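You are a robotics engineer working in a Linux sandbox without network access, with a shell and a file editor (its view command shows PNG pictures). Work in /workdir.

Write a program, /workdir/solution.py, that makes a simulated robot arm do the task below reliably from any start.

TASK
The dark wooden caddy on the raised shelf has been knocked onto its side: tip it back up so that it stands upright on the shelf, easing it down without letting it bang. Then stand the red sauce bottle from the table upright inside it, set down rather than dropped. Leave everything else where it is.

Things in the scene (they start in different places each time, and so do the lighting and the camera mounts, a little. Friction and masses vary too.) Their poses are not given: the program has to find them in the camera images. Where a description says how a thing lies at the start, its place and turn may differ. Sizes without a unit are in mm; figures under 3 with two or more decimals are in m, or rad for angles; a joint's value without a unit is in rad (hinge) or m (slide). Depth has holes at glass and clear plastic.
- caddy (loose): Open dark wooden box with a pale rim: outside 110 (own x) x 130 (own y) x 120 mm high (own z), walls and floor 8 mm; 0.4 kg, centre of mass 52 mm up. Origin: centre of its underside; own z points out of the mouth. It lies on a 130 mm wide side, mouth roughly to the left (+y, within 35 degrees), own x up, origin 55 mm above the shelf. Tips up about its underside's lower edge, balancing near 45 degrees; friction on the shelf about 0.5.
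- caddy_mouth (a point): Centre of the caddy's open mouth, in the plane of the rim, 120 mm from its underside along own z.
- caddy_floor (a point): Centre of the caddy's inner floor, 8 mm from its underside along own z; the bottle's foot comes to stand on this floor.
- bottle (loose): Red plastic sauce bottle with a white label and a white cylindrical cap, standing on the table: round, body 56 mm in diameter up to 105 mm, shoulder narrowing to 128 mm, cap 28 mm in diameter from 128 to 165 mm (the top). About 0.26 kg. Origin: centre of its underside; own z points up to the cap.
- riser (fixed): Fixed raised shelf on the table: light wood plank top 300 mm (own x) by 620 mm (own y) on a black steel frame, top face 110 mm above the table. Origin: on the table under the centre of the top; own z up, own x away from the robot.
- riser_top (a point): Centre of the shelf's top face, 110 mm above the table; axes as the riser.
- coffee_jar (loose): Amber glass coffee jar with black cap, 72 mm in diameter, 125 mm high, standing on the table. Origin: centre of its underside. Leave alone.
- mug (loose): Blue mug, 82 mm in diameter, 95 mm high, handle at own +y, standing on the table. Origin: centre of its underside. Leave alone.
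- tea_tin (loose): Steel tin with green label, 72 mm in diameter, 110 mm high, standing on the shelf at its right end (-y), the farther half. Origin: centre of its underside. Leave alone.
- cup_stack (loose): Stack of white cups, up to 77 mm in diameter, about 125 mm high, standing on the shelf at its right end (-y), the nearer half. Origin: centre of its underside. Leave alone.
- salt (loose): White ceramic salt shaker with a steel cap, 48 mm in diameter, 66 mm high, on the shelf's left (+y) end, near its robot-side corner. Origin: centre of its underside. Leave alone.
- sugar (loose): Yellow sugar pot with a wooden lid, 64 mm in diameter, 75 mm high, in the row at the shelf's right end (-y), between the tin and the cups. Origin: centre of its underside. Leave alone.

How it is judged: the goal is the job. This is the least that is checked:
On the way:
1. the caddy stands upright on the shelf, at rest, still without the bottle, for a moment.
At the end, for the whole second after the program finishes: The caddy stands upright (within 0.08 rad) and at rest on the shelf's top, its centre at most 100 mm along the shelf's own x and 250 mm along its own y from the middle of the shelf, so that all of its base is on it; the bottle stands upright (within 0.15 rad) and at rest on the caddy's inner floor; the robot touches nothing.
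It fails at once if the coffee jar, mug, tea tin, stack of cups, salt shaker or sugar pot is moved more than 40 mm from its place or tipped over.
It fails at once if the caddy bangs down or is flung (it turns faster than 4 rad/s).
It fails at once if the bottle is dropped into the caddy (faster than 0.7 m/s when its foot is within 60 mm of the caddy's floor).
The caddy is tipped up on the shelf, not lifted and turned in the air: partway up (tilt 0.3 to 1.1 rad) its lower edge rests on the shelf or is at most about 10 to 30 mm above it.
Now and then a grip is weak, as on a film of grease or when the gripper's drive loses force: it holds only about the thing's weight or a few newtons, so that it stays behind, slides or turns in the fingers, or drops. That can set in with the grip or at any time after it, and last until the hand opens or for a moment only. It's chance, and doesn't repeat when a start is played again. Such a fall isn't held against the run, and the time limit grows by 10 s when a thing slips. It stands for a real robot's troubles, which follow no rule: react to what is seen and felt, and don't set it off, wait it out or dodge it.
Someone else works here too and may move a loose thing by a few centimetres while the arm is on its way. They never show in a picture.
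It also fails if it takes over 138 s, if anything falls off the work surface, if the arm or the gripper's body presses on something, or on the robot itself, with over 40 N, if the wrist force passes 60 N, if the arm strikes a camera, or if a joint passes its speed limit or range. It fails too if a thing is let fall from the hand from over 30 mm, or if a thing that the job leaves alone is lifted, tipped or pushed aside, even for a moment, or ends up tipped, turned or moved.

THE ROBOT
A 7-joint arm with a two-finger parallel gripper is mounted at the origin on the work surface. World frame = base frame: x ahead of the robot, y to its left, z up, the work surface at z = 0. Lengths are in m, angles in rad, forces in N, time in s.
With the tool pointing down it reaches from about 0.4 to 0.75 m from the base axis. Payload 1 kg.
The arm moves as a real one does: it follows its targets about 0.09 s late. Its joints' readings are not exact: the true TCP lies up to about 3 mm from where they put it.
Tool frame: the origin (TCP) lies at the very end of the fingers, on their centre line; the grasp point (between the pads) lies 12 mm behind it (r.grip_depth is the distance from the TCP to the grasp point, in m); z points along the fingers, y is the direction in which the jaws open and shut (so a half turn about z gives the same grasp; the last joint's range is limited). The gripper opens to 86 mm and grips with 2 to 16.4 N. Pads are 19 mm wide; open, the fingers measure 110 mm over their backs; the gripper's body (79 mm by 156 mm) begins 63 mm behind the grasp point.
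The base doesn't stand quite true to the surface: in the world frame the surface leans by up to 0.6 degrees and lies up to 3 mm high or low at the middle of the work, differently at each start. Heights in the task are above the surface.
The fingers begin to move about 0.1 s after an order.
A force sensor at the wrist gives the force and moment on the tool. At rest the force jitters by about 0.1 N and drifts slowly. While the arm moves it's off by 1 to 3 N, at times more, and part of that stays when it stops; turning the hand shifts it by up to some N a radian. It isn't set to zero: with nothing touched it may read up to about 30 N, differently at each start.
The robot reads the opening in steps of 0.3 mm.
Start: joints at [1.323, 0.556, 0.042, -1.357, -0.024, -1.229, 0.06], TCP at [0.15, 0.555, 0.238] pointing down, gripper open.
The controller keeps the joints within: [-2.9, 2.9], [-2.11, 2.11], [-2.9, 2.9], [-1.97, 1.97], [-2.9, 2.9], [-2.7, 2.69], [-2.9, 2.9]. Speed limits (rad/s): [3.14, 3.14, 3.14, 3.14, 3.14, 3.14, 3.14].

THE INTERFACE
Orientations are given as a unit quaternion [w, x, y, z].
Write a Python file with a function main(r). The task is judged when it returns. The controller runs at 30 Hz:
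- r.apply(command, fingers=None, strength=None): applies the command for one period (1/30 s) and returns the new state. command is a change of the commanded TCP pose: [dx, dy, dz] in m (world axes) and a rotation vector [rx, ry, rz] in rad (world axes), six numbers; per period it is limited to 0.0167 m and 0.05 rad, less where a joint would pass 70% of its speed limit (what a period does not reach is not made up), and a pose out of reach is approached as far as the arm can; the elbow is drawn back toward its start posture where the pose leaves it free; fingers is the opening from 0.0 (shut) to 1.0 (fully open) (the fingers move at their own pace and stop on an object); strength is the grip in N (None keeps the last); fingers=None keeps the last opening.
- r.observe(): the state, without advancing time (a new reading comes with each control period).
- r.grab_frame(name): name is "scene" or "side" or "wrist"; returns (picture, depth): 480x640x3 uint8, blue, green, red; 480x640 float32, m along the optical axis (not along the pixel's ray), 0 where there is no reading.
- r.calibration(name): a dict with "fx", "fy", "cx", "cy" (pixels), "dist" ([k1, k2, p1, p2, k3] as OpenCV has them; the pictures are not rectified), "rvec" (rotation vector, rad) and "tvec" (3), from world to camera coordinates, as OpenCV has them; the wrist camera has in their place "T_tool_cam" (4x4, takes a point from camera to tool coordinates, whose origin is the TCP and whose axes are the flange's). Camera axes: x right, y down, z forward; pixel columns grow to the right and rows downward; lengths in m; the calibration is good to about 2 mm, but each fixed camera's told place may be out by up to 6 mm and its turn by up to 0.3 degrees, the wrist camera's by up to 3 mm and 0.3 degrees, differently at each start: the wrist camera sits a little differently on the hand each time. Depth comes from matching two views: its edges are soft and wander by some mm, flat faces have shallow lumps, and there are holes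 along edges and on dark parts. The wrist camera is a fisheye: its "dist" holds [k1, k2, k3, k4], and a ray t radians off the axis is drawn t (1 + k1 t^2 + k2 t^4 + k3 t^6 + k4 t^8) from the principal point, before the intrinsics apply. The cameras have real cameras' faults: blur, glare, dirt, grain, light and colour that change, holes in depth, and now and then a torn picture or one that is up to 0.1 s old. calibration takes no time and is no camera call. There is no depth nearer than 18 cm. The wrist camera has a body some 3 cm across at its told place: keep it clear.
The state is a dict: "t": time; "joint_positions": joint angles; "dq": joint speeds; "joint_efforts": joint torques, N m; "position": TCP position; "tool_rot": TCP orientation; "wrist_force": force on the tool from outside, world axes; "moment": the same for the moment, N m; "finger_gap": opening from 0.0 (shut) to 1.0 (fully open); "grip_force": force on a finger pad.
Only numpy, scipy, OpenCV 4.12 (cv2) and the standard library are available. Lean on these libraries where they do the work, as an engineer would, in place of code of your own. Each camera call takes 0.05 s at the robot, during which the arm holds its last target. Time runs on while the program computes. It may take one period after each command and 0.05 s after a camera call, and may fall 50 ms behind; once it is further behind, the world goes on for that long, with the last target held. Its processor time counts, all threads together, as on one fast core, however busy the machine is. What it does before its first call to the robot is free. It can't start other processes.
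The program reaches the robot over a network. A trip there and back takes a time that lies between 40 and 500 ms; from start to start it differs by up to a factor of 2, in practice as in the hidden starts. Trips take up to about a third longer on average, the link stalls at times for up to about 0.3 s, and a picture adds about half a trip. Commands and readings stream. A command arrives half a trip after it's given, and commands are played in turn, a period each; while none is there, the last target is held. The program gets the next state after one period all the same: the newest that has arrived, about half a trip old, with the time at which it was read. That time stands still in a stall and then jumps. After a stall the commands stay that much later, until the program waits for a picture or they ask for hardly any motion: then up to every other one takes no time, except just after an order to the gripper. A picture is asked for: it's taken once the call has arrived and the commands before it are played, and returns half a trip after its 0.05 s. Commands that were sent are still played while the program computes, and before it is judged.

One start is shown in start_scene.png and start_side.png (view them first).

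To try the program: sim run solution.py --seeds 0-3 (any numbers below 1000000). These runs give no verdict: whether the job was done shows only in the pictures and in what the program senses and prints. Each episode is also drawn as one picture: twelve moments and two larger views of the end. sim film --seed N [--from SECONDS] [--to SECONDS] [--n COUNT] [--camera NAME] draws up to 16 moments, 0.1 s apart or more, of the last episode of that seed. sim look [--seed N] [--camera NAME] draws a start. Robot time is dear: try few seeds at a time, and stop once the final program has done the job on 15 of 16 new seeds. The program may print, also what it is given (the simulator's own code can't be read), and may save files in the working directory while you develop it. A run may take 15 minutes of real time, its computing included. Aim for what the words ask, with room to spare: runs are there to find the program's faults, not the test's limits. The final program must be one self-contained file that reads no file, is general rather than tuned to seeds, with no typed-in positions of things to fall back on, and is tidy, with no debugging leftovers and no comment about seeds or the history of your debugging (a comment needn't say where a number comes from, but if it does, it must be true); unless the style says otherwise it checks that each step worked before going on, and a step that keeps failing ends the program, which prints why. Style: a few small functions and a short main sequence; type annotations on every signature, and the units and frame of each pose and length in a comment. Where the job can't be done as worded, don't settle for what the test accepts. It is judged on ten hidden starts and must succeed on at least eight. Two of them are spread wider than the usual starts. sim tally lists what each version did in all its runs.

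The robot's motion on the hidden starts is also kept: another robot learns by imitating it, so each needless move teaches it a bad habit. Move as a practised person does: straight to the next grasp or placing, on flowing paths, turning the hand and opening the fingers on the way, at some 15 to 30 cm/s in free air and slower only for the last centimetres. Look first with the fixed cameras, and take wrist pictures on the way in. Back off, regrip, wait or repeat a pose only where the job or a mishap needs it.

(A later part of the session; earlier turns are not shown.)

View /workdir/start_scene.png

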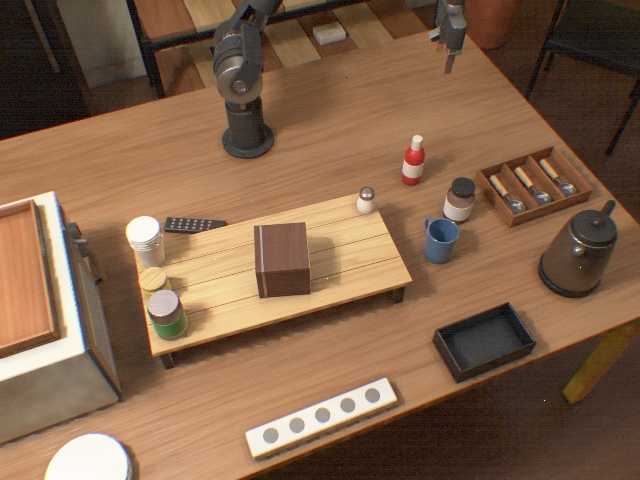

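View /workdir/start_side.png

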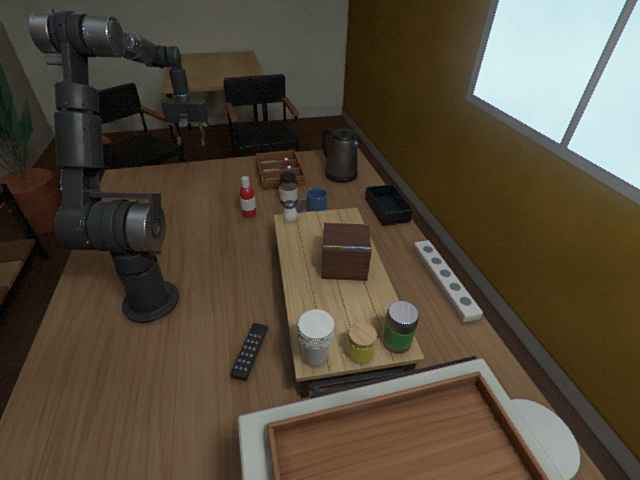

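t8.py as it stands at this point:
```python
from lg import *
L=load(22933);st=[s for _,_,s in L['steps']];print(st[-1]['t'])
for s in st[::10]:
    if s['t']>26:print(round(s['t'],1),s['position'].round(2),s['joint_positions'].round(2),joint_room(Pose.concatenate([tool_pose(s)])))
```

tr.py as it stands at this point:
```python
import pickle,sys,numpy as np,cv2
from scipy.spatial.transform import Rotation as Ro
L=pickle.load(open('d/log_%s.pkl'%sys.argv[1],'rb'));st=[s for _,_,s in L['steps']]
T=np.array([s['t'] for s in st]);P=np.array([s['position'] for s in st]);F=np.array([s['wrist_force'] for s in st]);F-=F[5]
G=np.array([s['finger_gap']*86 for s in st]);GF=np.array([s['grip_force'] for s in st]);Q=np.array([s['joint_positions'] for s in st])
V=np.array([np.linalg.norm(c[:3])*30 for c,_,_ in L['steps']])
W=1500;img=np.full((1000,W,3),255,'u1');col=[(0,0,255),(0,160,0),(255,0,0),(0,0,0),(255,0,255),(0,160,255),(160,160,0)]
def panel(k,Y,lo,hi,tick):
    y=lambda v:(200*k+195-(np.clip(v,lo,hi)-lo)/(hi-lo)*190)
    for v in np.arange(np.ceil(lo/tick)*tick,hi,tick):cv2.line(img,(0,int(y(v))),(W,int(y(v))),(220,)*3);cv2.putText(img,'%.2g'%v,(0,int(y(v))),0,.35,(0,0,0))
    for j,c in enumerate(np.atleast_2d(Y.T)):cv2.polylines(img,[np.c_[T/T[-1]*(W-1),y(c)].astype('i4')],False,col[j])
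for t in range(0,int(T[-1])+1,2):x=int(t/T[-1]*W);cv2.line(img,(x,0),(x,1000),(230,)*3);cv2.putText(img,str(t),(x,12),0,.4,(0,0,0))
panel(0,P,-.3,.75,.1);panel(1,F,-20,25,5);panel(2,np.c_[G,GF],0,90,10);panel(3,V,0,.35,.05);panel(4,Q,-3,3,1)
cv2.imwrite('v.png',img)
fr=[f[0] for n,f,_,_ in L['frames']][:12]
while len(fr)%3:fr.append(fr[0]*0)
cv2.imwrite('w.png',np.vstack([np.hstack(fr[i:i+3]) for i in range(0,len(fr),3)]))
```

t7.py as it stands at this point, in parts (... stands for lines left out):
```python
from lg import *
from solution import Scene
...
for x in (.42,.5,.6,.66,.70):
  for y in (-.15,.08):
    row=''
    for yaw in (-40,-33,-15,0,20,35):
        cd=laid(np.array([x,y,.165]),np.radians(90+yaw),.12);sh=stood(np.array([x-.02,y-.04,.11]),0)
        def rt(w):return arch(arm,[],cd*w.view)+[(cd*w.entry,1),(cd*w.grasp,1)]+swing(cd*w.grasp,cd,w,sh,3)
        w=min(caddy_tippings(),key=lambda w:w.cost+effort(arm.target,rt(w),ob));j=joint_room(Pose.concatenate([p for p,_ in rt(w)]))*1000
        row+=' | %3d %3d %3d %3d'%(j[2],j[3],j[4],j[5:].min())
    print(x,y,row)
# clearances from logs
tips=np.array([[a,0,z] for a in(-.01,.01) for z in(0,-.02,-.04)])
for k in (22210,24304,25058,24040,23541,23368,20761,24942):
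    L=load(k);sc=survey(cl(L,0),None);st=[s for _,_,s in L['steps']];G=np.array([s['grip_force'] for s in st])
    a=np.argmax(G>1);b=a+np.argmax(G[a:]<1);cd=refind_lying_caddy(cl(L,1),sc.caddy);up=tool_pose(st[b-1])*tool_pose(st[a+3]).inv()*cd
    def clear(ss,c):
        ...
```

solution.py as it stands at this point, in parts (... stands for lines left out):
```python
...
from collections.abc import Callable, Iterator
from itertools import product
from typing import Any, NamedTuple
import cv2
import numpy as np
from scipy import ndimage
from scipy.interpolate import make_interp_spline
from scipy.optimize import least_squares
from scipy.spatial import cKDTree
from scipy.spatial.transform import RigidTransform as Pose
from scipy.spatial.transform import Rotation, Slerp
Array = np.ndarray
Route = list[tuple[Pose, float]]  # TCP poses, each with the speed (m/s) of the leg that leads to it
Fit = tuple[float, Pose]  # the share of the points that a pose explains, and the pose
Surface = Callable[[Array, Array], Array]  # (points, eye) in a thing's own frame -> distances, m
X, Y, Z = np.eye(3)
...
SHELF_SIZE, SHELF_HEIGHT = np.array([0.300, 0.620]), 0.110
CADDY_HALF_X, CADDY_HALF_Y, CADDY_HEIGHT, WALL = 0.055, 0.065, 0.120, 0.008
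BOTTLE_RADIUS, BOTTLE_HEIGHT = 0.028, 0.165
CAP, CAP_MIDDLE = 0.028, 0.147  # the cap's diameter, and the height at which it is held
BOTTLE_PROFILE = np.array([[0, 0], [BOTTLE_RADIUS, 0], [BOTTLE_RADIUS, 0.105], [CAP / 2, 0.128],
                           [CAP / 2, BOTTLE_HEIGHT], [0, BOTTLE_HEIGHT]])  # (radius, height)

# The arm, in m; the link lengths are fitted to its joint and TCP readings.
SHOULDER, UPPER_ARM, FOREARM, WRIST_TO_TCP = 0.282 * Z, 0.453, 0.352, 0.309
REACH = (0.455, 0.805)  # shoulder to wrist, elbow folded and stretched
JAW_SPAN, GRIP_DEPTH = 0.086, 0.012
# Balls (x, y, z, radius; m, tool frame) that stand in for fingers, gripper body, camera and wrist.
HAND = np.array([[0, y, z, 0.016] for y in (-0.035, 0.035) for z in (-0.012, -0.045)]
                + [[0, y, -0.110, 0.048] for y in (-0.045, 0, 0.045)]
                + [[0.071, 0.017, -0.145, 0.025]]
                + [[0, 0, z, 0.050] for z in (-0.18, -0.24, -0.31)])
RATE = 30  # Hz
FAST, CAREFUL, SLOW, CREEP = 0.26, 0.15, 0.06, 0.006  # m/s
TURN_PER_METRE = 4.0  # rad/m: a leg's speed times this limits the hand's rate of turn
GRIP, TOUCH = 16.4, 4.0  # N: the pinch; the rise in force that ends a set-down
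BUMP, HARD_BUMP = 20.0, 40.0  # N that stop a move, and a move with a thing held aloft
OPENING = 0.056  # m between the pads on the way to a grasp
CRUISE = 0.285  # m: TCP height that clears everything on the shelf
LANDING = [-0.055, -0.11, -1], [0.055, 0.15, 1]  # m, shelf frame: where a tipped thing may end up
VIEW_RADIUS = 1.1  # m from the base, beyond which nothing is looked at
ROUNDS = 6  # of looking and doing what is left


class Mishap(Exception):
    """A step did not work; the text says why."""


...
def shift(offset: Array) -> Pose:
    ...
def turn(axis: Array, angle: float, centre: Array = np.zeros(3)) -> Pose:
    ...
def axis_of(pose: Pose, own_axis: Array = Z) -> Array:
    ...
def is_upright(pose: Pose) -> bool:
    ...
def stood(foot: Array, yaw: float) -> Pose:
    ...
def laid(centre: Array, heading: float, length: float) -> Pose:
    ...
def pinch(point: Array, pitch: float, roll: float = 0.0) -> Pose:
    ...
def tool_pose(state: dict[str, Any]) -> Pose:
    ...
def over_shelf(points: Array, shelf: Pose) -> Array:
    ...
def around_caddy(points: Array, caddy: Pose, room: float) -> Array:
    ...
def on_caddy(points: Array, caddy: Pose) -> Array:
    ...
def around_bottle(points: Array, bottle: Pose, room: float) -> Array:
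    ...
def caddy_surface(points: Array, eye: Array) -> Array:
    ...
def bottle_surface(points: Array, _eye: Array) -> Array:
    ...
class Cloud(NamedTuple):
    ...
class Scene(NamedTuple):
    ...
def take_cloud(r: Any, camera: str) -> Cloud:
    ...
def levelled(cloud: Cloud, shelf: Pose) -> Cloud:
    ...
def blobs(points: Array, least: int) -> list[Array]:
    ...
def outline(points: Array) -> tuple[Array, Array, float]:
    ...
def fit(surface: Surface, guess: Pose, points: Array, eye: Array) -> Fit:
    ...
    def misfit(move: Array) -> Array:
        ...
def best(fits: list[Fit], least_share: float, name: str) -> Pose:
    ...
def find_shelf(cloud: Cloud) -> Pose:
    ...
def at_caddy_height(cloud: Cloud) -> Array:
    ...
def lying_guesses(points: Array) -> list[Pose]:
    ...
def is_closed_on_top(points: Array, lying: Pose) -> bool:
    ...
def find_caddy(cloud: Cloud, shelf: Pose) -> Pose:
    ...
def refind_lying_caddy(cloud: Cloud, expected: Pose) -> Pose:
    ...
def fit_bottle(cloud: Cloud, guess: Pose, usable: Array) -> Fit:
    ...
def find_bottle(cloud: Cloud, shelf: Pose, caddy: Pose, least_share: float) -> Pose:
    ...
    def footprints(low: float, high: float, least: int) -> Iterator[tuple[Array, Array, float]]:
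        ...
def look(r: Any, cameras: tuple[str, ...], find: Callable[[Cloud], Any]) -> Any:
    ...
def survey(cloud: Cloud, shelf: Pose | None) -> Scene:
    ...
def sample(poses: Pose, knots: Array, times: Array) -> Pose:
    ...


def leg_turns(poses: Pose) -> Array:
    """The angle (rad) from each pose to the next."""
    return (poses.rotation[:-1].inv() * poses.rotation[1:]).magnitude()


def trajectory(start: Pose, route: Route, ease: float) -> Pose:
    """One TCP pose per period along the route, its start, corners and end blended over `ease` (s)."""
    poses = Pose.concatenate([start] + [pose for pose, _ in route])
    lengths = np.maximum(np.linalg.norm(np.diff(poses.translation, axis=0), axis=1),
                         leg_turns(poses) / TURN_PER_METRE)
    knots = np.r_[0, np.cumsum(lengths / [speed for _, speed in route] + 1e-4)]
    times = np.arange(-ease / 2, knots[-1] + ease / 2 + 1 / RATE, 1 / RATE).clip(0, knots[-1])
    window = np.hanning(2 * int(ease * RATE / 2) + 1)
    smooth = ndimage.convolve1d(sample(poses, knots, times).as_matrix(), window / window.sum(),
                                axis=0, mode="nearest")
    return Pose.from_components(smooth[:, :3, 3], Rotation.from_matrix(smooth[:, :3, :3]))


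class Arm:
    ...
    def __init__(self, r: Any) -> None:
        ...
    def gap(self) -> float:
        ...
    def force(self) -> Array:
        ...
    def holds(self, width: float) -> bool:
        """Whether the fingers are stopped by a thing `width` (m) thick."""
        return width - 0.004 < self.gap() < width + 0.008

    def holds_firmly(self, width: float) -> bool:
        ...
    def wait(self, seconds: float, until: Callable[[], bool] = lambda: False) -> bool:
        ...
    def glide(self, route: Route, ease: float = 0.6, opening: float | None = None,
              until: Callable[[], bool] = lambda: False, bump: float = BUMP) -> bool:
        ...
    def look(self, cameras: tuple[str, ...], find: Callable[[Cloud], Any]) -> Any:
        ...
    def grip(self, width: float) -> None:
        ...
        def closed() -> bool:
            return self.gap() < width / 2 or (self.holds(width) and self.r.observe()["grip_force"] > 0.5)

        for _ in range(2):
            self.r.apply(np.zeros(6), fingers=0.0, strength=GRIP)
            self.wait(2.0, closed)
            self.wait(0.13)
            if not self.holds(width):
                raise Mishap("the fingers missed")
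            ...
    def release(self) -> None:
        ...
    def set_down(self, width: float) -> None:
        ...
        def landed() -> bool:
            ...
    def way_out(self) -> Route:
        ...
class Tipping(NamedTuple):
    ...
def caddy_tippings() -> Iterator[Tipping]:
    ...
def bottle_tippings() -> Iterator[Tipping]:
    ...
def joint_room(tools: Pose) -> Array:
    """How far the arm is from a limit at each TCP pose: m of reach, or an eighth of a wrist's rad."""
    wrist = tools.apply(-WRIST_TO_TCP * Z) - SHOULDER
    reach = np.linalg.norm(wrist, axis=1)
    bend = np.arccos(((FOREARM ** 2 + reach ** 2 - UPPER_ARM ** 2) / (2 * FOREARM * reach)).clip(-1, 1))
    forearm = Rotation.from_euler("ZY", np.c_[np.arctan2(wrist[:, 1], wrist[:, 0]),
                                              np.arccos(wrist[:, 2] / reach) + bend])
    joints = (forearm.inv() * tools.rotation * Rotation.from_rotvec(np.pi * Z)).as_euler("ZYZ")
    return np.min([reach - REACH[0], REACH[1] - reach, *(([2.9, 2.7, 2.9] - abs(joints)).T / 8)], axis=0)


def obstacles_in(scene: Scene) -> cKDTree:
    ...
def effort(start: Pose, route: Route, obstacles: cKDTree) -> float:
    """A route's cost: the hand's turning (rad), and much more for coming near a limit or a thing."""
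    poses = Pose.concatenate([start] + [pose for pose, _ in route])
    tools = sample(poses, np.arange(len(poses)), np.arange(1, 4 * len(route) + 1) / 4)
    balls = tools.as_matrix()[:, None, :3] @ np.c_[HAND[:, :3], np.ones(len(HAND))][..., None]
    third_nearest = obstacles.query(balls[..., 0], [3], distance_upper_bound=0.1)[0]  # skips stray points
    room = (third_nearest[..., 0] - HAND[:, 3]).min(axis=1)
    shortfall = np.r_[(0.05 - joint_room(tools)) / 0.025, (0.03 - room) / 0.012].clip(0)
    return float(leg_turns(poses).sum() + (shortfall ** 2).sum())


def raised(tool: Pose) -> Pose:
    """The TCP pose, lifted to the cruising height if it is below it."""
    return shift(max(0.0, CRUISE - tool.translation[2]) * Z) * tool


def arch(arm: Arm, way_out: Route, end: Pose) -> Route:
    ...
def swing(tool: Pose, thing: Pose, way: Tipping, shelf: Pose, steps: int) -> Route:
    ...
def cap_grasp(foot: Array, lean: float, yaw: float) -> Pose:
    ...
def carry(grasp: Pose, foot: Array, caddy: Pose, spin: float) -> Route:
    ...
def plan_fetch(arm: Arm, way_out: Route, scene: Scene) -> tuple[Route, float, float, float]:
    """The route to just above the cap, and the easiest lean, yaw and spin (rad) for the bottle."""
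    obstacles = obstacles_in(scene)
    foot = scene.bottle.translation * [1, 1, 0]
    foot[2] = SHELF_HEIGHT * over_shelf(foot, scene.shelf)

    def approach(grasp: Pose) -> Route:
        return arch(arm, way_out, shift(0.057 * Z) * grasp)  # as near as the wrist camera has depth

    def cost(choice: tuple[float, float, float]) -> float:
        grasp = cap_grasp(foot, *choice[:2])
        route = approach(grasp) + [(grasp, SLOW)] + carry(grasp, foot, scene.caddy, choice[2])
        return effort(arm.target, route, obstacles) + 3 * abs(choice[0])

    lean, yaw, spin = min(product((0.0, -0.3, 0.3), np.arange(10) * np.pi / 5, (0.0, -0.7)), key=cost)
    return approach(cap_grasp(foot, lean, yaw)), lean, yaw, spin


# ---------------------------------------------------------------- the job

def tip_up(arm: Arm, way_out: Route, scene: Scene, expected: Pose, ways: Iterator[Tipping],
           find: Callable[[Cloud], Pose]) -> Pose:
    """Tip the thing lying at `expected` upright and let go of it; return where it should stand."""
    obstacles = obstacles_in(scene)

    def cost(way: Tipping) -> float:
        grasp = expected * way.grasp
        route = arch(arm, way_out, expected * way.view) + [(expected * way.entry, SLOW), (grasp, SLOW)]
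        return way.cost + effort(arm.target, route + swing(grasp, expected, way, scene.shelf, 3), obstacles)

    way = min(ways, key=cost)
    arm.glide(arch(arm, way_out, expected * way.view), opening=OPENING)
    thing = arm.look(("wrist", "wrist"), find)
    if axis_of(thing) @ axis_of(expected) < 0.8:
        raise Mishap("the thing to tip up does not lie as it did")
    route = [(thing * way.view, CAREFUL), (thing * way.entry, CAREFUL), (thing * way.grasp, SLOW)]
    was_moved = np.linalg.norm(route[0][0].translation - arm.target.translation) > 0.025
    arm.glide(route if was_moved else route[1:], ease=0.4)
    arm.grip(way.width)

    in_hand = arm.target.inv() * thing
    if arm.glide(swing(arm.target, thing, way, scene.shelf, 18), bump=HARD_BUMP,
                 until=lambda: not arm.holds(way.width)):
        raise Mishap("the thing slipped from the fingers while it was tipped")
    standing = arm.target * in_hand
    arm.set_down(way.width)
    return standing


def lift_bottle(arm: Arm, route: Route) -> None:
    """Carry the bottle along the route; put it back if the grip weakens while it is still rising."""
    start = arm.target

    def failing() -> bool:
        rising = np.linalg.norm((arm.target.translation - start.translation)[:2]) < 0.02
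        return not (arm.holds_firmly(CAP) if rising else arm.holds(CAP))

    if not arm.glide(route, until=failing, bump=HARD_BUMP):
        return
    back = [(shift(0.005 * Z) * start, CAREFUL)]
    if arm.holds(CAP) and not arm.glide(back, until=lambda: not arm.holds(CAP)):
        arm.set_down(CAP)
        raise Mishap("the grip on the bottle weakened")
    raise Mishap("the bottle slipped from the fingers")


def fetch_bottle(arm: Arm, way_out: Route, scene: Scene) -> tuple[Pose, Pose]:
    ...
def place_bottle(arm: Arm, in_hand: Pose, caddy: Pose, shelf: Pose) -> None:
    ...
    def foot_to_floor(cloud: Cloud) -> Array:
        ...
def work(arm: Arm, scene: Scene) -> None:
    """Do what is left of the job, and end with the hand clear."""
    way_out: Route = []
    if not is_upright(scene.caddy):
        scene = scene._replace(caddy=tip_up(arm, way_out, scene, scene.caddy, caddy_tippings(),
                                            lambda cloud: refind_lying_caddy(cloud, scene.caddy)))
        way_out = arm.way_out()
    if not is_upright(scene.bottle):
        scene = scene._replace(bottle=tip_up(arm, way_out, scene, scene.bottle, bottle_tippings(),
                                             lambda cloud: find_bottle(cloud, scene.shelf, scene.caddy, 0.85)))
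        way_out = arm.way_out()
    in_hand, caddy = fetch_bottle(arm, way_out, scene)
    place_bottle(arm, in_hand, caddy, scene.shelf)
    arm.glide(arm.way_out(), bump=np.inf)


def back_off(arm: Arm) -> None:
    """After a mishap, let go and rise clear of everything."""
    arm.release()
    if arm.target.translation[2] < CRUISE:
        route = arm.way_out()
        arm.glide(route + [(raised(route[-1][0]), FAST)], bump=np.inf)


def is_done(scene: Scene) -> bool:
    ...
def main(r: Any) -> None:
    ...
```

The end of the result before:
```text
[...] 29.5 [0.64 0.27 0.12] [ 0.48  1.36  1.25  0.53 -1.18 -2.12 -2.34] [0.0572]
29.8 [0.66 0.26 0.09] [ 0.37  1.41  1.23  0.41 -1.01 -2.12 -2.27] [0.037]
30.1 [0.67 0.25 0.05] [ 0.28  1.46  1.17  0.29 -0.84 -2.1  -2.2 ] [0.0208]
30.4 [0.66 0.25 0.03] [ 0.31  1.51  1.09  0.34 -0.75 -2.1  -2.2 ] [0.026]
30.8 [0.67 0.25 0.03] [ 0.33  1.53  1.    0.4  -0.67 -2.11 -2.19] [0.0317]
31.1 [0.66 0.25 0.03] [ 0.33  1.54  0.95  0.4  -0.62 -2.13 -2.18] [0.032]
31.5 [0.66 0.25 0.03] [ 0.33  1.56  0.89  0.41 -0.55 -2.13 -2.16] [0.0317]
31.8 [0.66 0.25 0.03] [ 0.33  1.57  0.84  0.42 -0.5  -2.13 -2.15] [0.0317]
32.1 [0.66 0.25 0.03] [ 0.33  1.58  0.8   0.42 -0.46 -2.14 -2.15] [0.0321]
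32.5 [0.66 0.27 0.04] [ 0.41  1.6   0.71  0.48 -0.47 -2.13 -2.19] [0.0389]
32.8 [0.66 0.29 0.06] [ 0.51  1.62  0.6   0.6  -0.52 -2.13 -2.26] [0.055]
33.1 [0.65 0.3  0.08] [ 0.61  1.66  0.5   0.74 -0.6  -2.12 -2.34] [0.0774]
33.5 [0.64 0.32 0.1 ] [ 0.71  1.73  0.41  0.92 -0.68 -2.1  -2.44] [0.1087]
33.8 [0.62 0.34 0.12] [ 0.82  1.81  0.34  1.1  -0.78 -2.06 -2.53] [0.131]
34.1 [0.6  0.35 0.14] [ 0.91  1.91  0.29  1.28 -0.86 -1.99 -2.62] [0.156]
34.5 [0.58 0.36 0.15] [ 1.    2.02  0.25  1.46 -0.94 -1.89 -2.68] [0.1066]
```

```bash
cd /workdir; sed -i "s/s\['t'\]>26/s['t']<26/;s/st\[::10\]/st[::12]/" t8.py; python3 t8.py
```

```text
34.4917
0.8 [0.15 0.55 0.23] [ 1.32  0.57  0.04 -1.37 -0.02 -1.23  0.06] [0.1738]
1.2 [0.15 0.55 0.23] [ 1.32  0.57  0.04 -1.37 -0.02 -1.23  0.06] [0.1737]
1.6 [0.18 0.54 0.25] [ 1.28  0.57  0.06 -1.3  -0.07 -1.34 -0.04] [0.155]
1.9 [0.26 0.5  0.29] [ 1.18  0.62  0.08 -1.13 -0.21 -1.58 -0.32] [0.114]
2.4 [0.35 0.46 0.29] [ 1.11  0.69  0.08 -1.08 -0.4  -1.65 -0.64] [0.0985]
2.8 [0.44 0.42 0.29] [ 1.05  0.75  0.03 -1.11 -0.59 -1.58 -0.91] [0.1008]
3.2 [0.52 0.39 0.22] [ 1.02  0.84 -0.05 -1.23 -0.74 -1.35 -1.03] [0.1273]
3.5 [0.54 0.38 0.21] [ 1.02  0.88 -0.1  -1.26 -0.78 -1.28 -1.06] [0.1346]
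4.0 [0.54 0.38 0.21] [ 1.04  0.88 -0.12 -1.26 -0.76 -1.27 -1.07] [0.1358]
4.9 [0.54 0.38 0.21] [ 1.06  0.89 -0.16 -1.25 -0.73 -1.26 -1.09] [0.135]
5.3 [0.54 0.38 0.21] [ 1.06  0.9  -0.16 -1.24 -0.73 -1.26 -1.09] [0.135]
5.7 [0.53 0.39 0.19] [ 1.09  0.93 -0.18 -1.24 -0.72 -1.25 -1.06] [0.1354]
6.1 [0.53 0.39 0.16] [ 1.11  0.98 -0.2  -1.25 -0.72 -1.22 -1.02] [0.1369]
6.5 [0.54 0.38 0.15] [ 1.09  1.   -0.22 -1.27 -0.72 -1.17 -1.01] [0.1428]
6.7 [0.54 0.38 0.14] [ 1.09  1.01 -0.23 -1.27 -0.71 -1.16 -1.01] [0.1437]
7.3 [0.54 0.37 0.14] [ 1.09  1.01 -0.24 -1.27 -0.71 -1.16 -1.02] [0.1443]
7.7 [0.54 0.37 0.14] [ 1.1   1.01 -0.25 -1.27 -0.7  -1.15 -1.02] [0.1442]
8.1 [0.54 0.37 0.14] [ 1.09  1.   -0.24 -1.27 -0.68 -1.14 -1.06] [0.1443]
8.5 [0.57 0.35 0.14] [ 0.92  0.9  -0.15 -1.27 -0.55 -1.06 -1.24] [0.1454]
8.9 [0.59 0.33 0.13] [ 0.71  0.85 -0.02 -1.25 -0.39 -1.05 -1.47] [0.1374]
9.3 [0.61 0.31 0.12] [ 0.49  0.85  0.12 -1.17 -0.23 -1.11 -1.68] [0.1186]
9.7 [0.63 0.29 0.1 ] [ 0.3   0.93  0.26 -1.04 -0.1  -1.23 -1.86] [0.0901]
10.1 [0.64 0.27 0.07] [ 0.16  1.06  0.38 -0.86 -0.02 -1.4  -1.97] [0.0574]
10.5 [0.65 0.26 0.04] [ 0.07  1.26  0.53 -0.59  0.01 -1.63 -2.03] [0.0198]
10.9 [0.66 0.26 0.02] [ 0.05  1.39  0.65 -0.35 -0.02 -1.79 -2.04] [0.0003]
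11.3 [0.66 0.26 0.02] [ 0.05  1.39  0.67 -0.35 -0.04 -1.8  -2.05] [-0.0002]
11.7 [0.66 0.26 0.02] [ 0.05  1.39  0.68 -0.36 -0.05 -1.8  -2.04] [-0.0003]
12.1 [0.66 0.26 0.02] [ 0.05  1.39  0.7  -0.35 -0.07 -1.81 -2.05] [-0.0011]
12.5 [0.67 0.25 0.09] [-0.02  1.36  1.26 -0.25 -0.55 -2.03 -1.92] [-0.0137]
12.9 [0.66 0.25 0.18] [-0.11  1.34  2.   -0.3  -1.15 -2.22 -1.77] [-0.0208]
14.4 [0.65 0.25 0.26] [-0.12  1.25  2.11 -0.31 -1.17 -2.3  -1.69] [-0.0213]
14.8 [0.65 0.24 0.26] [-0.01  1.18  1.81 -0.09 -1.04 -2.31 -1.83] [-0.0148]
15.2 [0.6  0.21 0.29] [ 0.37  1.14  1.25  0.5  -1.16 -2.41 -2.12] [0.052]
15.6 [0.54 0.17 0.29] [ 0.6   1.29  0.84  0.9  -1.37 -2.43 -2.3 ] [0.127]
16.0 [0.48 0.13 0.27] [ 0.72  1.51  0.57  1.22 -1.61 -2.39 -2.42] [0.153]
16.9 [0.44 0.1  0.25] [ 0.78  1.69  0.46  1.41 -1.78 -2.29 -2.43] [0.1046]
17.3 [0.44 0.1  0.25] [ 0.79  1.69  0.46  1.42 -1.78 -2.28 -2.43] [0.1042]
17.7 [0.43 0.09 0.21] [ 0.83  1.85  0.45  1.46 -1.82 -2.2  -2.38] [0.0916]
18.1 [0.43 0.07 0.18] [ 0.85  1.98  0.45  1.5  -1.85 -2.12 -2.35] [0.0811]
18.5 [0.43 0.05 0.18] [ 0.85  2.02  0.47  1.52 -1.88 -2.05 -2.35] [0.0725]
18.9 [0.43 0.04 0.18] [ 0.84  2.03  0.49  1.53 -1.89 -2.02 -2.35] [0.0697]
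19.3 [0.43 0.04 0.17] [ 0.85  2.03  0.5   1.53 -1.9  -2.01 -2.35] [0.0692]
19.7 [0.43 0.04 0.17] [ 0.86  2.03  0.51  1.53 -1.91 -2.   -2.35] [0.0692]
20.1 [0.43 0.04 0.18] [ 0.86  1.98  0.54  1.54 -1.9  -2.01 -2.38] [0.065]
20.5 [0.43 0.02 0.19] [ 0.8   1.81  0.6   1.58 -1.86 -2.05 -2.51] [0.0491]
20.9 [0.43 0.01 0.21] [ 0.73  1.69  0.65  1.6  -1.84 -2.08 -2.6 ] [0.0416]
21.3 [ 0.43 -0.02  0.22] [ 0.61  1.53  0.74  1.6  -1.82 -2.15 -2.73] [0.0367]
21.7 [ 0.43 -0.04  0.22] [ 0.47  1.4   0.86  1.57 -1.81 -2.22 -2.84] [0.0411]
22.1 [ 0.43 -0.07  0.22] [ 0.31  1.15  1.21  1.5  -1.94 -2.13 -2.9 ] [0.0555]
22.5 [ 0.43 -0.09  0.22] [ 0.1   0.94  1.61  1.45 -2.11 -2.01 -2.9 ] [0.0721]
22.9 [ 0.43 -0.1   0.21] [-0.06  0.86  1.85  1.44 -2.19 -1.97 -2.9 ] [0.0718]
23.3 [ 0.43 -0.11  0.21] [-0.15  0.84  1.98  1.42 -2.23 -1.96 -2.9 ] [0.0655]
23.7 [ 0.43 -0.11  0.21] [-0.16  0.83  1.99  1.42 -2.24 -1.95 -2.9 ] [0.0651]
24.1 [ 0.43 -0.11  0.21] [-0.17  0.83  2.    1.42 -2.25 -1.95 -2.9 ] [0.0648]
24.5 [ 0.43 -0.11  0.21] [-0.17  0.83  2.01  1.42 -2.25 -1.94 -2.9 ] [0.0645]
25.1 [ 0.43 -0.11  0.2 ] [-0.17  0.83  2.02  1.43 -2.25 -1.93 -2.9 ] [0.0642]
25.5 [ 0.43 -0.11  0.2 ] [-0.17  0.83  2.02  1.43 -2.25 -1.94 -2.9 ] [0.0641]
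25.9 [ 0.44 -0.12  0.25] [-0.19  0.77  2.02  1.34 -2.28 -2.01 -2.84] [0.0704]
```

```bash
cd /workdir; python3 - <<'E'
s=open('solution.py').read()
def rep(a,b):
    global s
    assert s.count(a)==1,a
    s=s.replace(a,b)
rep('''    return Pose.from_components(smooth[:, :3, 3], Rotation.from_matrix(smooth[:, :3, :3]))
''','''    return within_reach(Pose.from_components(smooth[:, :3, 3], Rotation.from_matrix(smooth[:, :3, :3])))
''')
rep('''def trajectory(''','''def shoulder_to_wrist(tools: Pose) -> tuple[Array, Array]:
    """For each TCP pose, the vector (m) from shoulder to wrist, and its length."""
    wrist = tools.apply(-WRIST_TO_TCP * Z) - SHOULDER
    return wrist, np.linalg.norm(wrist, axis=1)


def within_reach(tools: Pose) -> Pose:
    """The TCP poses, drawn in where they would stretch the arm so far that its elbow may flip."""
    wrist, reach = shoulder_to_wrist(tools)
    return shift(wrist * (reach.clip(*REACH) / reach - 1)[:, None]) * tools


def trajectory(''')
rep('''    wrist = tools.apply(-WRIST_TO_TCP * Z) - SHOULDER
    reach = np.linalg.norm(wrist, axis=1)
''','''    wrist, reach = shoulder_to_wrist(tools)
''')
rep('REACH = (0.455, 0.805)  # shoulder to wrist, elbow folded and stretched','REACH = (0.455, 0.800)  # shoulder to wrist, elbow folded and nearly stretched')
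rep('(0.05 - joint_room(tools))','(0.045 - joint_room(tools))')
rep('''        """Whether the fingers are stopped by a thing `width` (m) thick."""
        return width - 0.004 < self.gap() < width + 0.008
''','''        """Whether a thing `width` (m) thick is still between the closed fingers."""
        return self.gap() > width - 0.004
''')
rep('''            return self.gap() < width / 2 or (self.holds(width) and self.r.observe()["grip_force"] > 0.5)
''','''            touching = self.gap() < width + 0.005 and self.r.observe()["grip_force"] > 0.5
            return touching or not self.holds(width)
''')
rep('''            if not self.holds(width):
                raise Mishap("the fingers missed")''','''            if abs(self.gap() - width) > 0.004:
                raise Mishap("the fingers missed")''')
rep('''    back = [(shift(0.005 * Z) * start, CAREFUL)]
    if arm.holds(CAP) and not arm.glide(back, until=lambda: not arm.holds(CAP)):
        arm.set_down(CAP)
''','''    if arm.holds(CAP) and not arm.glide([(start, CAREFUL)], until=lambda: not arm.holds(CAP)):
''')
open('solution.py','w').write(s)
E
awk 'length>110' solution.py; cat solution.py lay.txt rec.txt > rec.py; sim run rec.py --seeds 32 | grep -v drawn; python3 tr.py 22933
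```

View /workdir/v.png

```text
                                             lambda cloud: find_bottle(cloud, scene.shelf, scene.caddy, 0.85)))
seed 32: stopped at 12.57 s: the force at the wrist passed 60 N (12.57 s, 0.51 s of it while the program computed)
  peaks (forces smoothed over 0.04 s; joint_speed as a share of its limit): {'wrist_N': 61.57, 'joint_speed': 0.32}
  printed:
    log 22933
    lay (np.float64(2.356194490192345), 3.141592653589793) 3.9462689868188825
1 run
```

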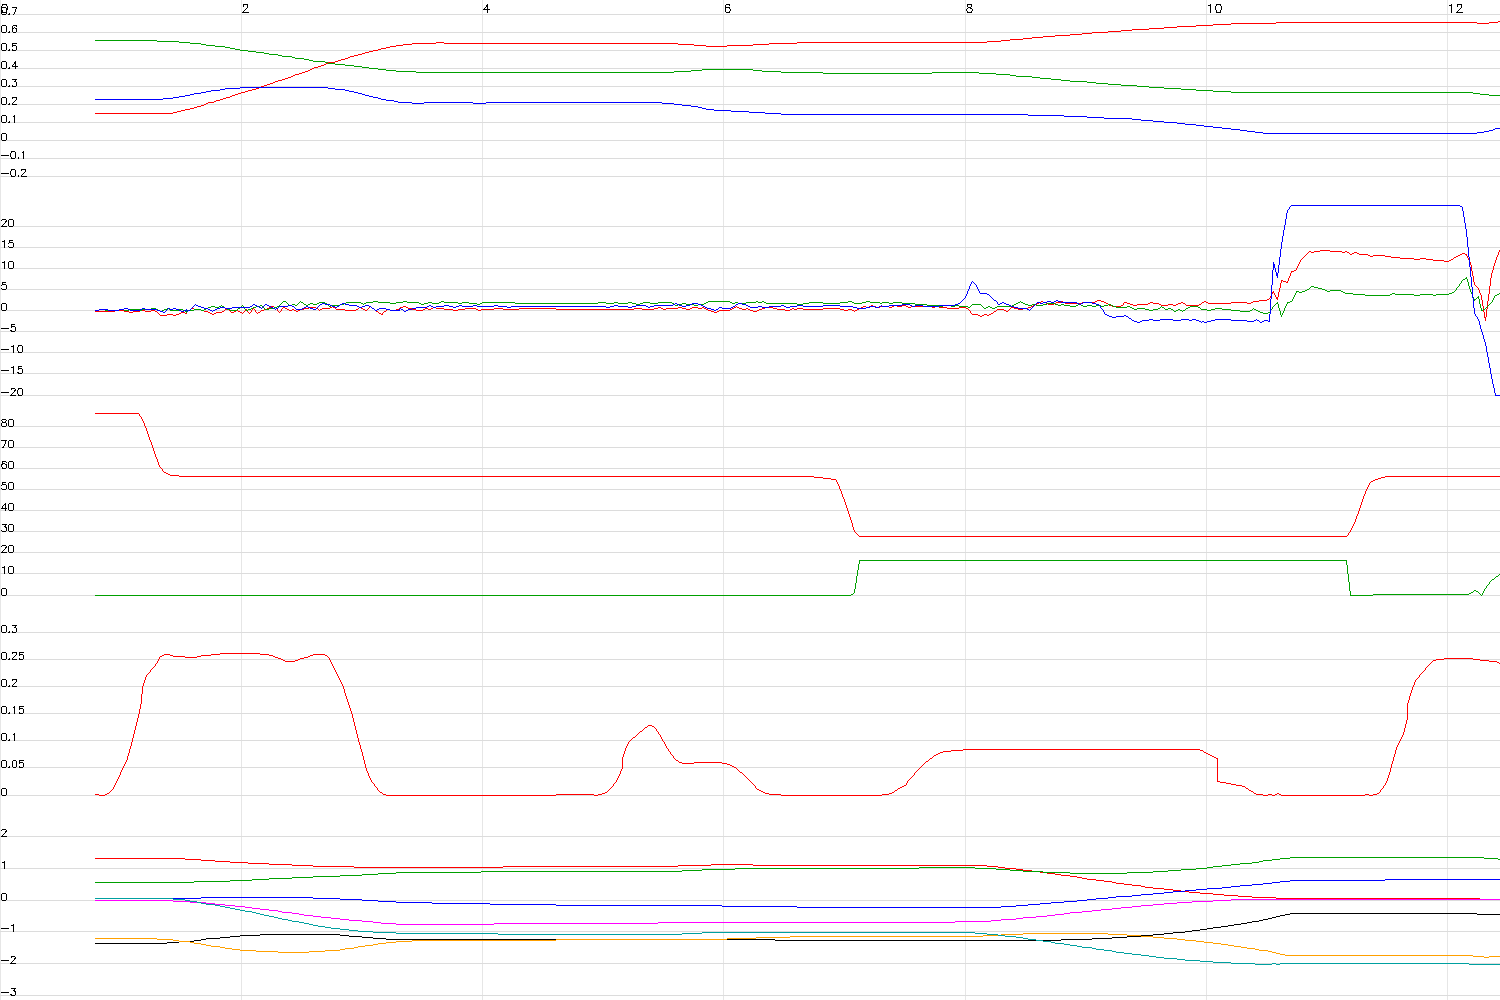

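```bash
cd /workdir; python3 - <<'E'
s=open('solution.py').read()
def rep(a,b):
    global s
    assert s.count(a)==1,a
    s=s.replace(a,b)
rep('''def raised(''','''def easiest(choices: Iterator[Any], cost: Callable[[Any], float]) -> Any:
    choice = min(choices, key=cost)
    if cost(choice) > MOST_EFFORT:
        raise Mishap("every grasp is out of reach or blocked")
    return choice


def raised(''')
rep('way = min(ways, key=cost)','way = easiest(ways, cost)')
rep('min(product((0.0, -0.3, 0.3), np.arange(10) * np.pi / 5, (0.0, -0.7)), key=cost)','easiest(product((0.0, -0.3, 0.3), np.arange(10) * np.pi / 5, (0.0, -0.7)), cost)')
rep('ROUNDS = 6','MOST_EFFORT = 120.0  # a route that costs more is not tried\nROUNDS = 6')
a=s.index('    way_out: Route = []');b=s.index('def back_off')
s=s[:a]+'''    way_out: Route = []
    if not is_upright(scene.caddy):
        caddy = tip_up(arm, way_out, scene, scene.caddy, caddy_tippings(),
                       lambda cloud: refind_lying_caddy(cloud, scene.caddy))
        scene, way_out = scene._replace(caddy=caddy), arm.way_out()
    if not is_upright(scene.bottle):
        bottle = tip_up(arm, way_out, scene, scene.bottle, bottle_tippings(),
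                        lambda cloud: find_bottle(cloud, scene.shelf, scene.caddy, 0.85))
        scene, way_out = scene._replace(bottle=bottle), arm.way_out()
    in_hand, caddy = fetch_bottle(arm, way_out, scene)
    place_bottle(arm, in_hand, caddy, scene.shelf)
    arm.glide(arm.way_out(), bump=np.inf)


'''+s[b:]
open('solution.py','w').write(s)
E
sed -i "s/j=joint_room(Pose.concatenate(\[p for p,_ in rt(w)\]))\*1000/j=joint_room(Pose.concatenate([p for p,_ in rt(w)]))*1000;c=w.cost+effort(arm.target,rt(w),ob)/;s/row+=' | %3d %3d %3d %3d'%(j\[2\],j\[3\],j\[4\],j\[5:\].min())/row+=' | %3d %3d c%3d'%(j[4],j[5:].min(),c)/" t7.py; python3 t7.py 2>&1| head -11; sim run solution.py --seeds 100-107
```

```text
0
0.42 -0.15  | 140  74 c  2 | 150  74 c  2 | 105  68 c  2 |  46  60 c  2 | -23  34 c 52 | -77  65 c178
0.42 0.08  |  92  43 c  6 | 118  44 c  5 | 137  35 c  2 | 141  69 c  2 |  72  61 c  2 |  12  47 c 11
0.5 -0.15  |  79  91 c  2 |  99  90 c  2 |  74  59 c  2 | 124  51 c  2 |  35  30 c  4 |  -2  13 c 27
0.5 0.08  |  59  39 c  4 |  70  73 c  4 |  92  88 c  2 | 108  46 c  2 | 134  77 c  2 |  70  64 c  2
0.6 -0.15  |  67  65 c  2 |  95  87 c  2 | 160  80 c  2 | 102  67 c  2 |  22  36 c  7 |  -5  29 c 28
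0.6 0.08  |  47  59 c  9 |  47  47 c  4 |  92  73 c  2 | 149  80 c  2 |  98  70 c  2 |  35  39 c  3
0.66 -0.15  |  39  75 c  9 |  50  89 c  3 | 114  93 c  2 | 163  32 c  3 |  71  71 c  5 |  31  -6 c 15
0.66 0.08  |  -8  54 c 56 |  11  71 c 29 |  55  86 c  2 | 104  92 c  2 | 148  35 c  2 |  80  45 c  4
0.7 -0.15  |   0  84 c 46 |  24  87 c 19 |  83  68 c  2 | 145  67 c  3 | 110  40 c  5 |  35 -23 c 22
0.7 0.08  | -45  76 c147 | -25  44 c 94 |  33  84 c 13 |  79  96 c  2 | 161  69 c  4 | 115  69 c  6
seed 100: ran (28.53 s, 1.29 s of it while the program computed)
  peaks (forces smoothed over 0.04 s; joint_speed as a share of its limit): {'wrist_N': 11.17, 'joint_speed': 0.29}
  printed:
    done: the bottle stands in the upright caddy
seed 101: ran (33.16 s, 1.3 s of it while the program computed)
  peaks (forces smoothed over 0.04 s; joint_speed as a share of its limit): {'wrist_N': 18.02, 'joint_speed': 0.34}
  printed:
    done: the bottle stands in the upright caddy
seed 102: ran (30.72 s, 1.32 s of it while the program computed)
  peaks (forces smoothed over 0.04 s; joint_speed as a share of its limit): {'wrist_N': 18.3, 'joint_speed': 0.33}; upsets: ['bottle was moved 26 mm at 16.1 s']
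  printed:
    done: the bottle stands in the upright caddy
seed 103: ran (31.65 s, 1.34 s of it while the program computed)
  peaks (forces smoothed over 0.04 s; joint_speed as a share of its limit): {'wrist_N': 10.21, 'joint_speed': 0.38}; upsets: ['bottle was moved 18 mm at 16.6 s']
  printed:
    done: the bottle stands in the upright caddy
seed 104: ran (30.92 s, 1.27 s of it while the program computed)
  peaks (forces smoothed over 0.04 s; joint_speed as a share of its limit): {'wrist_N': 14.23, 'joint_speed': 0.33}
  printed:
    done: the bottle stands in the upright caddy
seed 105: ran (30.6 s, 1.2 s of it while the program computed)
  peaks (forces smoothed over 0.04 s; joint_speed as a share of its limit): {'wrist_N': 19.32, 'joint_speed': 0.4}; upsets: ['bottle was moved 29 mm at 16.2 s']
  printed:
    done: the bottle stands in the upright caddy
seed 106: ran (32.25 s, 1.41 s of it while the program computed)
  peaks (forces smoothed over 0.04 s; joint_speed as a share of its limit): {'wrist_N': 13.25, 'joint_speed': 0.3}
  printed:
    done: the bottle stands in the upright caddy
seed 107: ran (31.69 s, 1.3 s of it while the program computed)
  peaks (forces smoothed over 0.04 s; joint_speed as a share of its limit): {'wrist_N': 14.28, 'joint_speed': 0.36}
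  printed:
    done: the bottle stands in the upright caddy
seed 100 drawn, picture: /workdir/pics/film_69_100.png
seed 101 drawn, picture: /workdir/pics/film_69_101.png
seed 102 drawn, picture: /workdir/pics/film_69_102.png
seed 103 drawn, picture: /workdir/pics/film_69_103.png
seed 104 drawn, picture: /workdir/pics/film_69_104.png
seed 105 drawn, picture: /workdir/pics/film_69_105.png
seed 106 drawn, picture: /workdir/pics/film_69_106.png
seed 107 drawn, picture: /workdir/pics/film_69_107.png
8 run
```

```bash
cd /workdir; sim run solution.py --seeds 108-115 | grep -v drawn; python3 - <<'E'
import cv2,glob,numpy as np,os
ims=[]
for k in range(100,116):
    f=max(glob.glob('/workdir/pics/film_*_%d.png'%k),key=os.path.getmtime);im=cv2.imread(f)
    x=np.hstack([cv2.resize(im[675:,:600],(320,240)),cv2.resize(im[800:1060,760:1020],(240,240))]);cv2.putText(x,str(k),(5,40),0,.7,(0,255,255),2);ims.append(x)
cv2.imwrite('/workdir/w.png',np.vstack([np.hstack(ims[i:i+4]) for i in range(0,16,4)]))
E
```

View /workdir/w.png

```text
seed 108: ran (29.32 s, 1.39 s of it while the program computed)
  peaks (forces smoothed over 0.04 s; joint_speed as a share of its limit): {'wrist_N': 7.18, 'joint_speed': 0.37}; upsets: ['bottle was moved 27 mm at 15.6 s']
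  printed:
    done: the bottle stands in the upright caddy
seed 109: ran (30.99 s, 1.24 s of it while the program computed)
  peaks (forces smoothed over 0.04 s; joint_speed as a share of its limit): {'wrist_N': 13.84, 'joint_speed': 0.25}
  printed:
    done: the bottle stands in the upright caddy
seed 110: ran (29.17 s, 1.24 s of it while the program computed)
  peaks (forces smoothed over 0.04 s; joint_speed as a share of its limit): {'wrist_N': 14.48, 'joint_speed': 0.27}
  printed:
    done: the bottle stands in the upright caddy
seed 111: ran (29.42 s, 1.27 s of it while the program computed)
  peaks (forces smoothed over 0.04 s; joint_speed as a share of its limit): {'wrist_N': 10.85, 'joint_speed': 0.25}
  printed:
    done: the bottle stands in the upright caddy
seed 112: ran (37.71 s, 1.82 s of it while the program computed)
  peaks (forces smoothed over 0.04 s; joint_speed as a share of its limit): {'wrist_N': 13.97, 'joint_speed': 0.35}
  printed:
    19.5 s: the bottle slipped from the fingers
    done: the bottle stands in the upright caddy
seed 113: ran (29.8 s, 1.31 s of it while the program computed)
  peaks (forces smoothed over 0.04 s; joint_speed as a share of its limit): {'wrist_N': 18.42, 'joint_speed': 0.34}
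  printed:
    done: the bottle stands in the upright caddy
seed 114: ran (29.77 s, 1.31 s of it while the program computed)
  peaks (forces smoothed over 0.04 s; joint_speed as a share of its limit): {'wrist_N': 12.57, 'joint_speed': 0.35}
  printed:
    done: the bottle stands in the upright caddy
seed 115: ran (31.69 s, 1.22 s of it while the program computed)
  peaks (forces smoothed over 0.04 s; joint_speed as a share of its limit): {'wrist_N': 20.96, 'joint_speed': 0.31}
  printed:
    done: the bottle stands in the upright caddy
8 run
```

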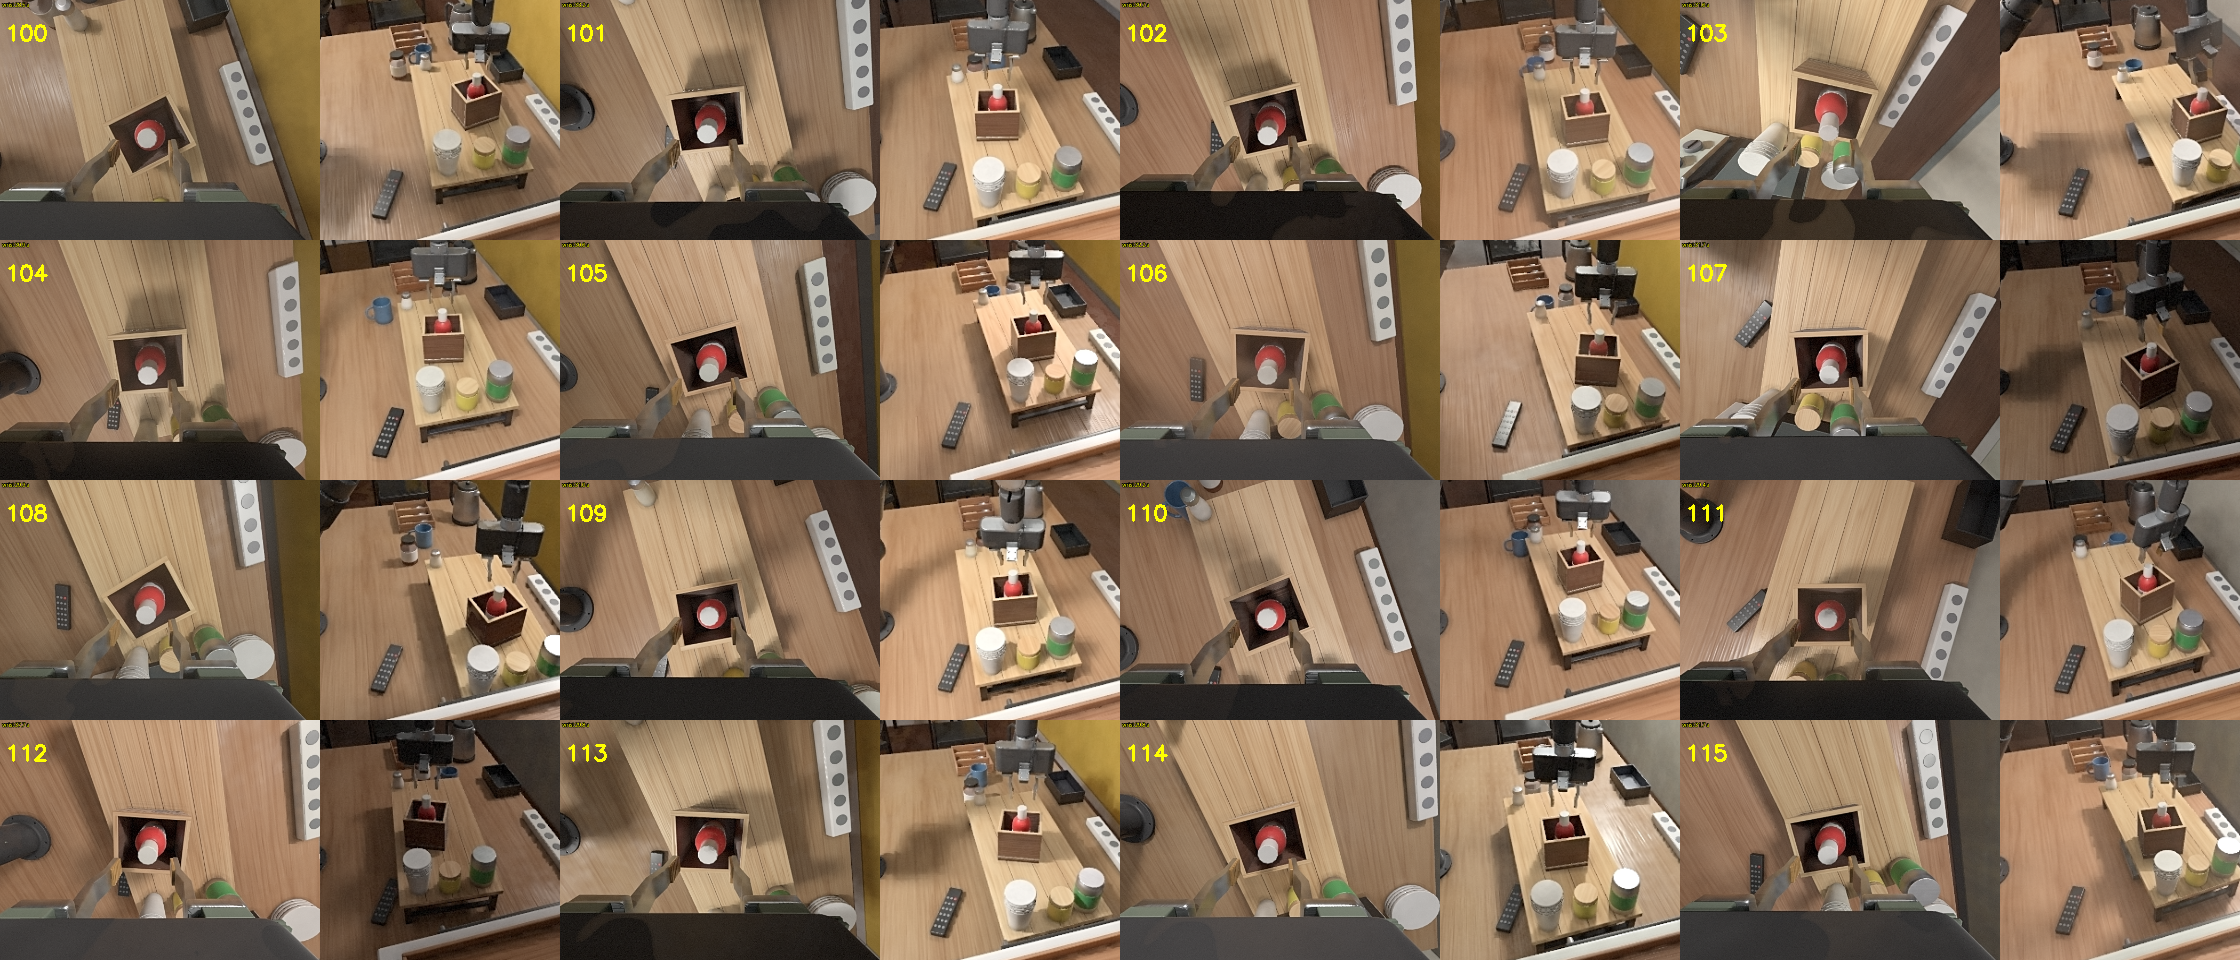

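```bash
cd /workdir; sim tally | tail -25; f=$(sim film --seed 112 --from 18.4 --to 21 --n 8 --camera scene | awk '{print $2}'); cp $f v.png; python3 - <<'E'
import ast,re
s=open('/workdir/solution.py').read();t=ast.parse(s)
for n in ast.walk(t):
    if isinstance(n,ast.FunctionDef):
        if n.returns is None or any(a.annotation is None and a.arg!='self' for a in n.args.args):print('unannotated',n.name)
        if len(re.findall(r'\b%s\b'%n.name,s))<2:print('single use',n.name)
for w in set(re.findall(r'\b[A-Z][A-Z_]+\b',s)):
    if len(re.findall(r'\b%s\b'%w,s))<2:print('const',w)
print(len(s.splitlines()));print([l.strip() for l in s.splitlines() if 'print(' in l or 'seed' in l or 'open(' in l])
E
```

View /workdir/v.png

```text
versions 1-1: 4 runs
version 2, kin.py: 1 runs, on seeds 3; peak wrist force 2 N, highest fall 0 mm, largest shift of a thing to be left alone 0 mm
version 3, cap.py: 24 runs, on seeds 4-27; peak wrist force 2 N, highest fall 0 mm, largest shift of a thing to be left alone 0 mm
version 4, rec.py: 1 runs, on seeds 0; peak wrist force 21 N, highest fall 0 mm, largest shift of a thing to be left alone 0 mm
version 5, rec.py: 6 runs, on seeds 2,5,13,18,20,22; peak wrist force 30 N, highest fall 0 mm, largest shift of a thing to be left alone 0 mm
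version 6, rec.py: 8 runs, on seeds 2,13,28-33; peak wrist force 19 N, highest fall 0 mm, largest shift of a thing to be left alone 0 mm
version 7, rec.py: 3 runs, on seeds 2,26,30; peak wrist force 24 N, highest fall 1 mm, largest shift of a thing to be left alone 0 mm
version 8, rec.py: 8 runs, on seeds 2,28,34-39; peak wrist force 17 N, highest fall 0 mm, largest shift of a thing to be left alone 0 mm
version 9, rec.py: 2 runs, on seeds 2,23; peak wrist force 13 N, highest fall 0 mm, largest shift of a thing to be left alone 0 mm
version 10, rec.py: 1 runs, on seeds 29; peak wrist force 20 N, highest fall 0 mm, largest shift of a thing to be left alone 0 mm
version 11, rec.py: 2 runs, on seeds 30,32; peak wrist force 37 N, highest fall 0 mm, largest shift of a thing to be left alone 0 mm
version 12, rec.py: 1 runs, on seeds 32; peak wrist force 62 N, highest fall 3 mm, largest shift of a thing to be left alone 0 mm
version 13, solution.py as it stands: 16 runs, on seeds 100-115; peak wrist force 21 N, highest fall 0 mm, largest shift of a thing to be left alone 0 mm
single use main
single use __init__
const ZY
const ZYZ
759
['print(f"{camera} camera: {mishap}")', 'print("the hold is weak: gripping again")', 'print(f"{mishap}: going by where caddy and bottle were last seen")', 'print("done: the bottle stands in the upright caddy")', 'print(f"{r.observe()[\'t\']:.1f} s: {trouble}")', 'print(f"giving up after {ROUNDS} rounds: {trouble}")']
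```

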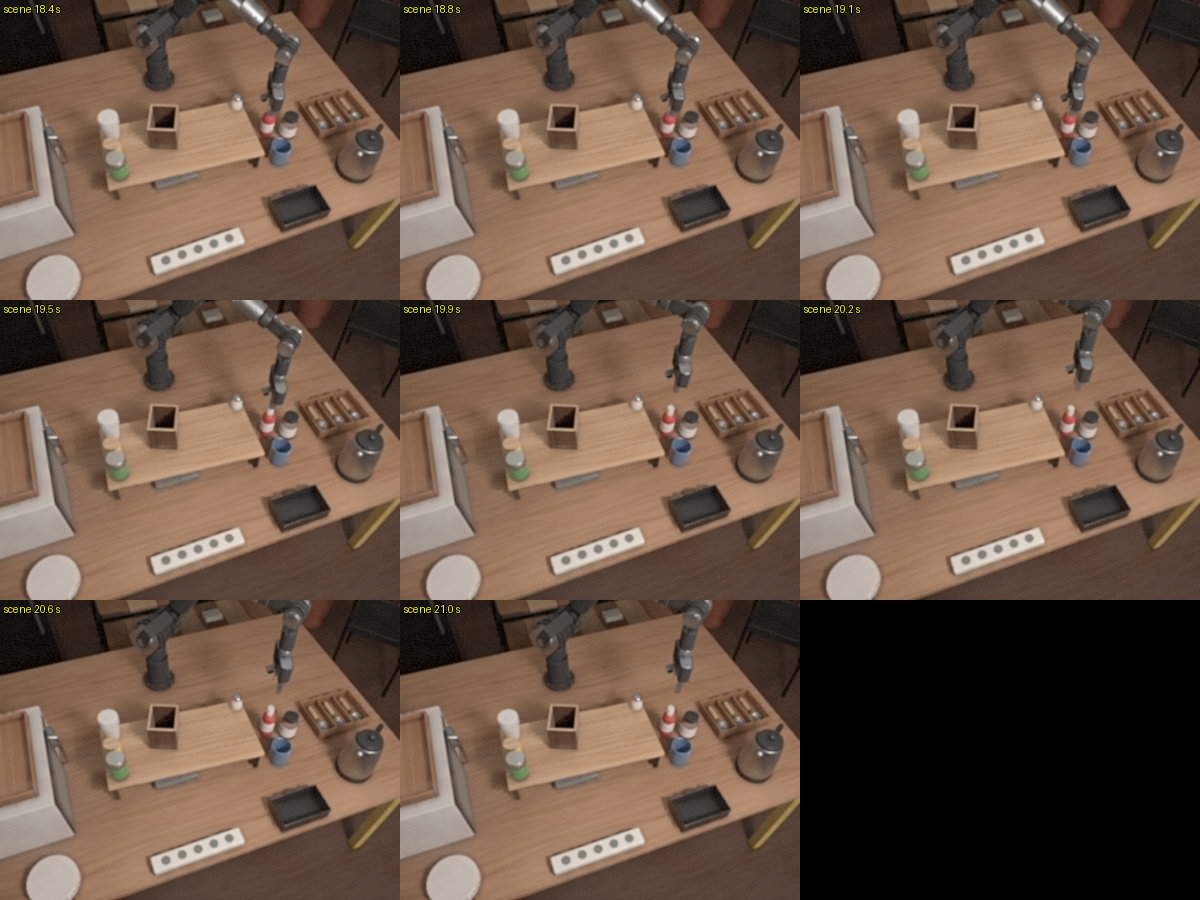

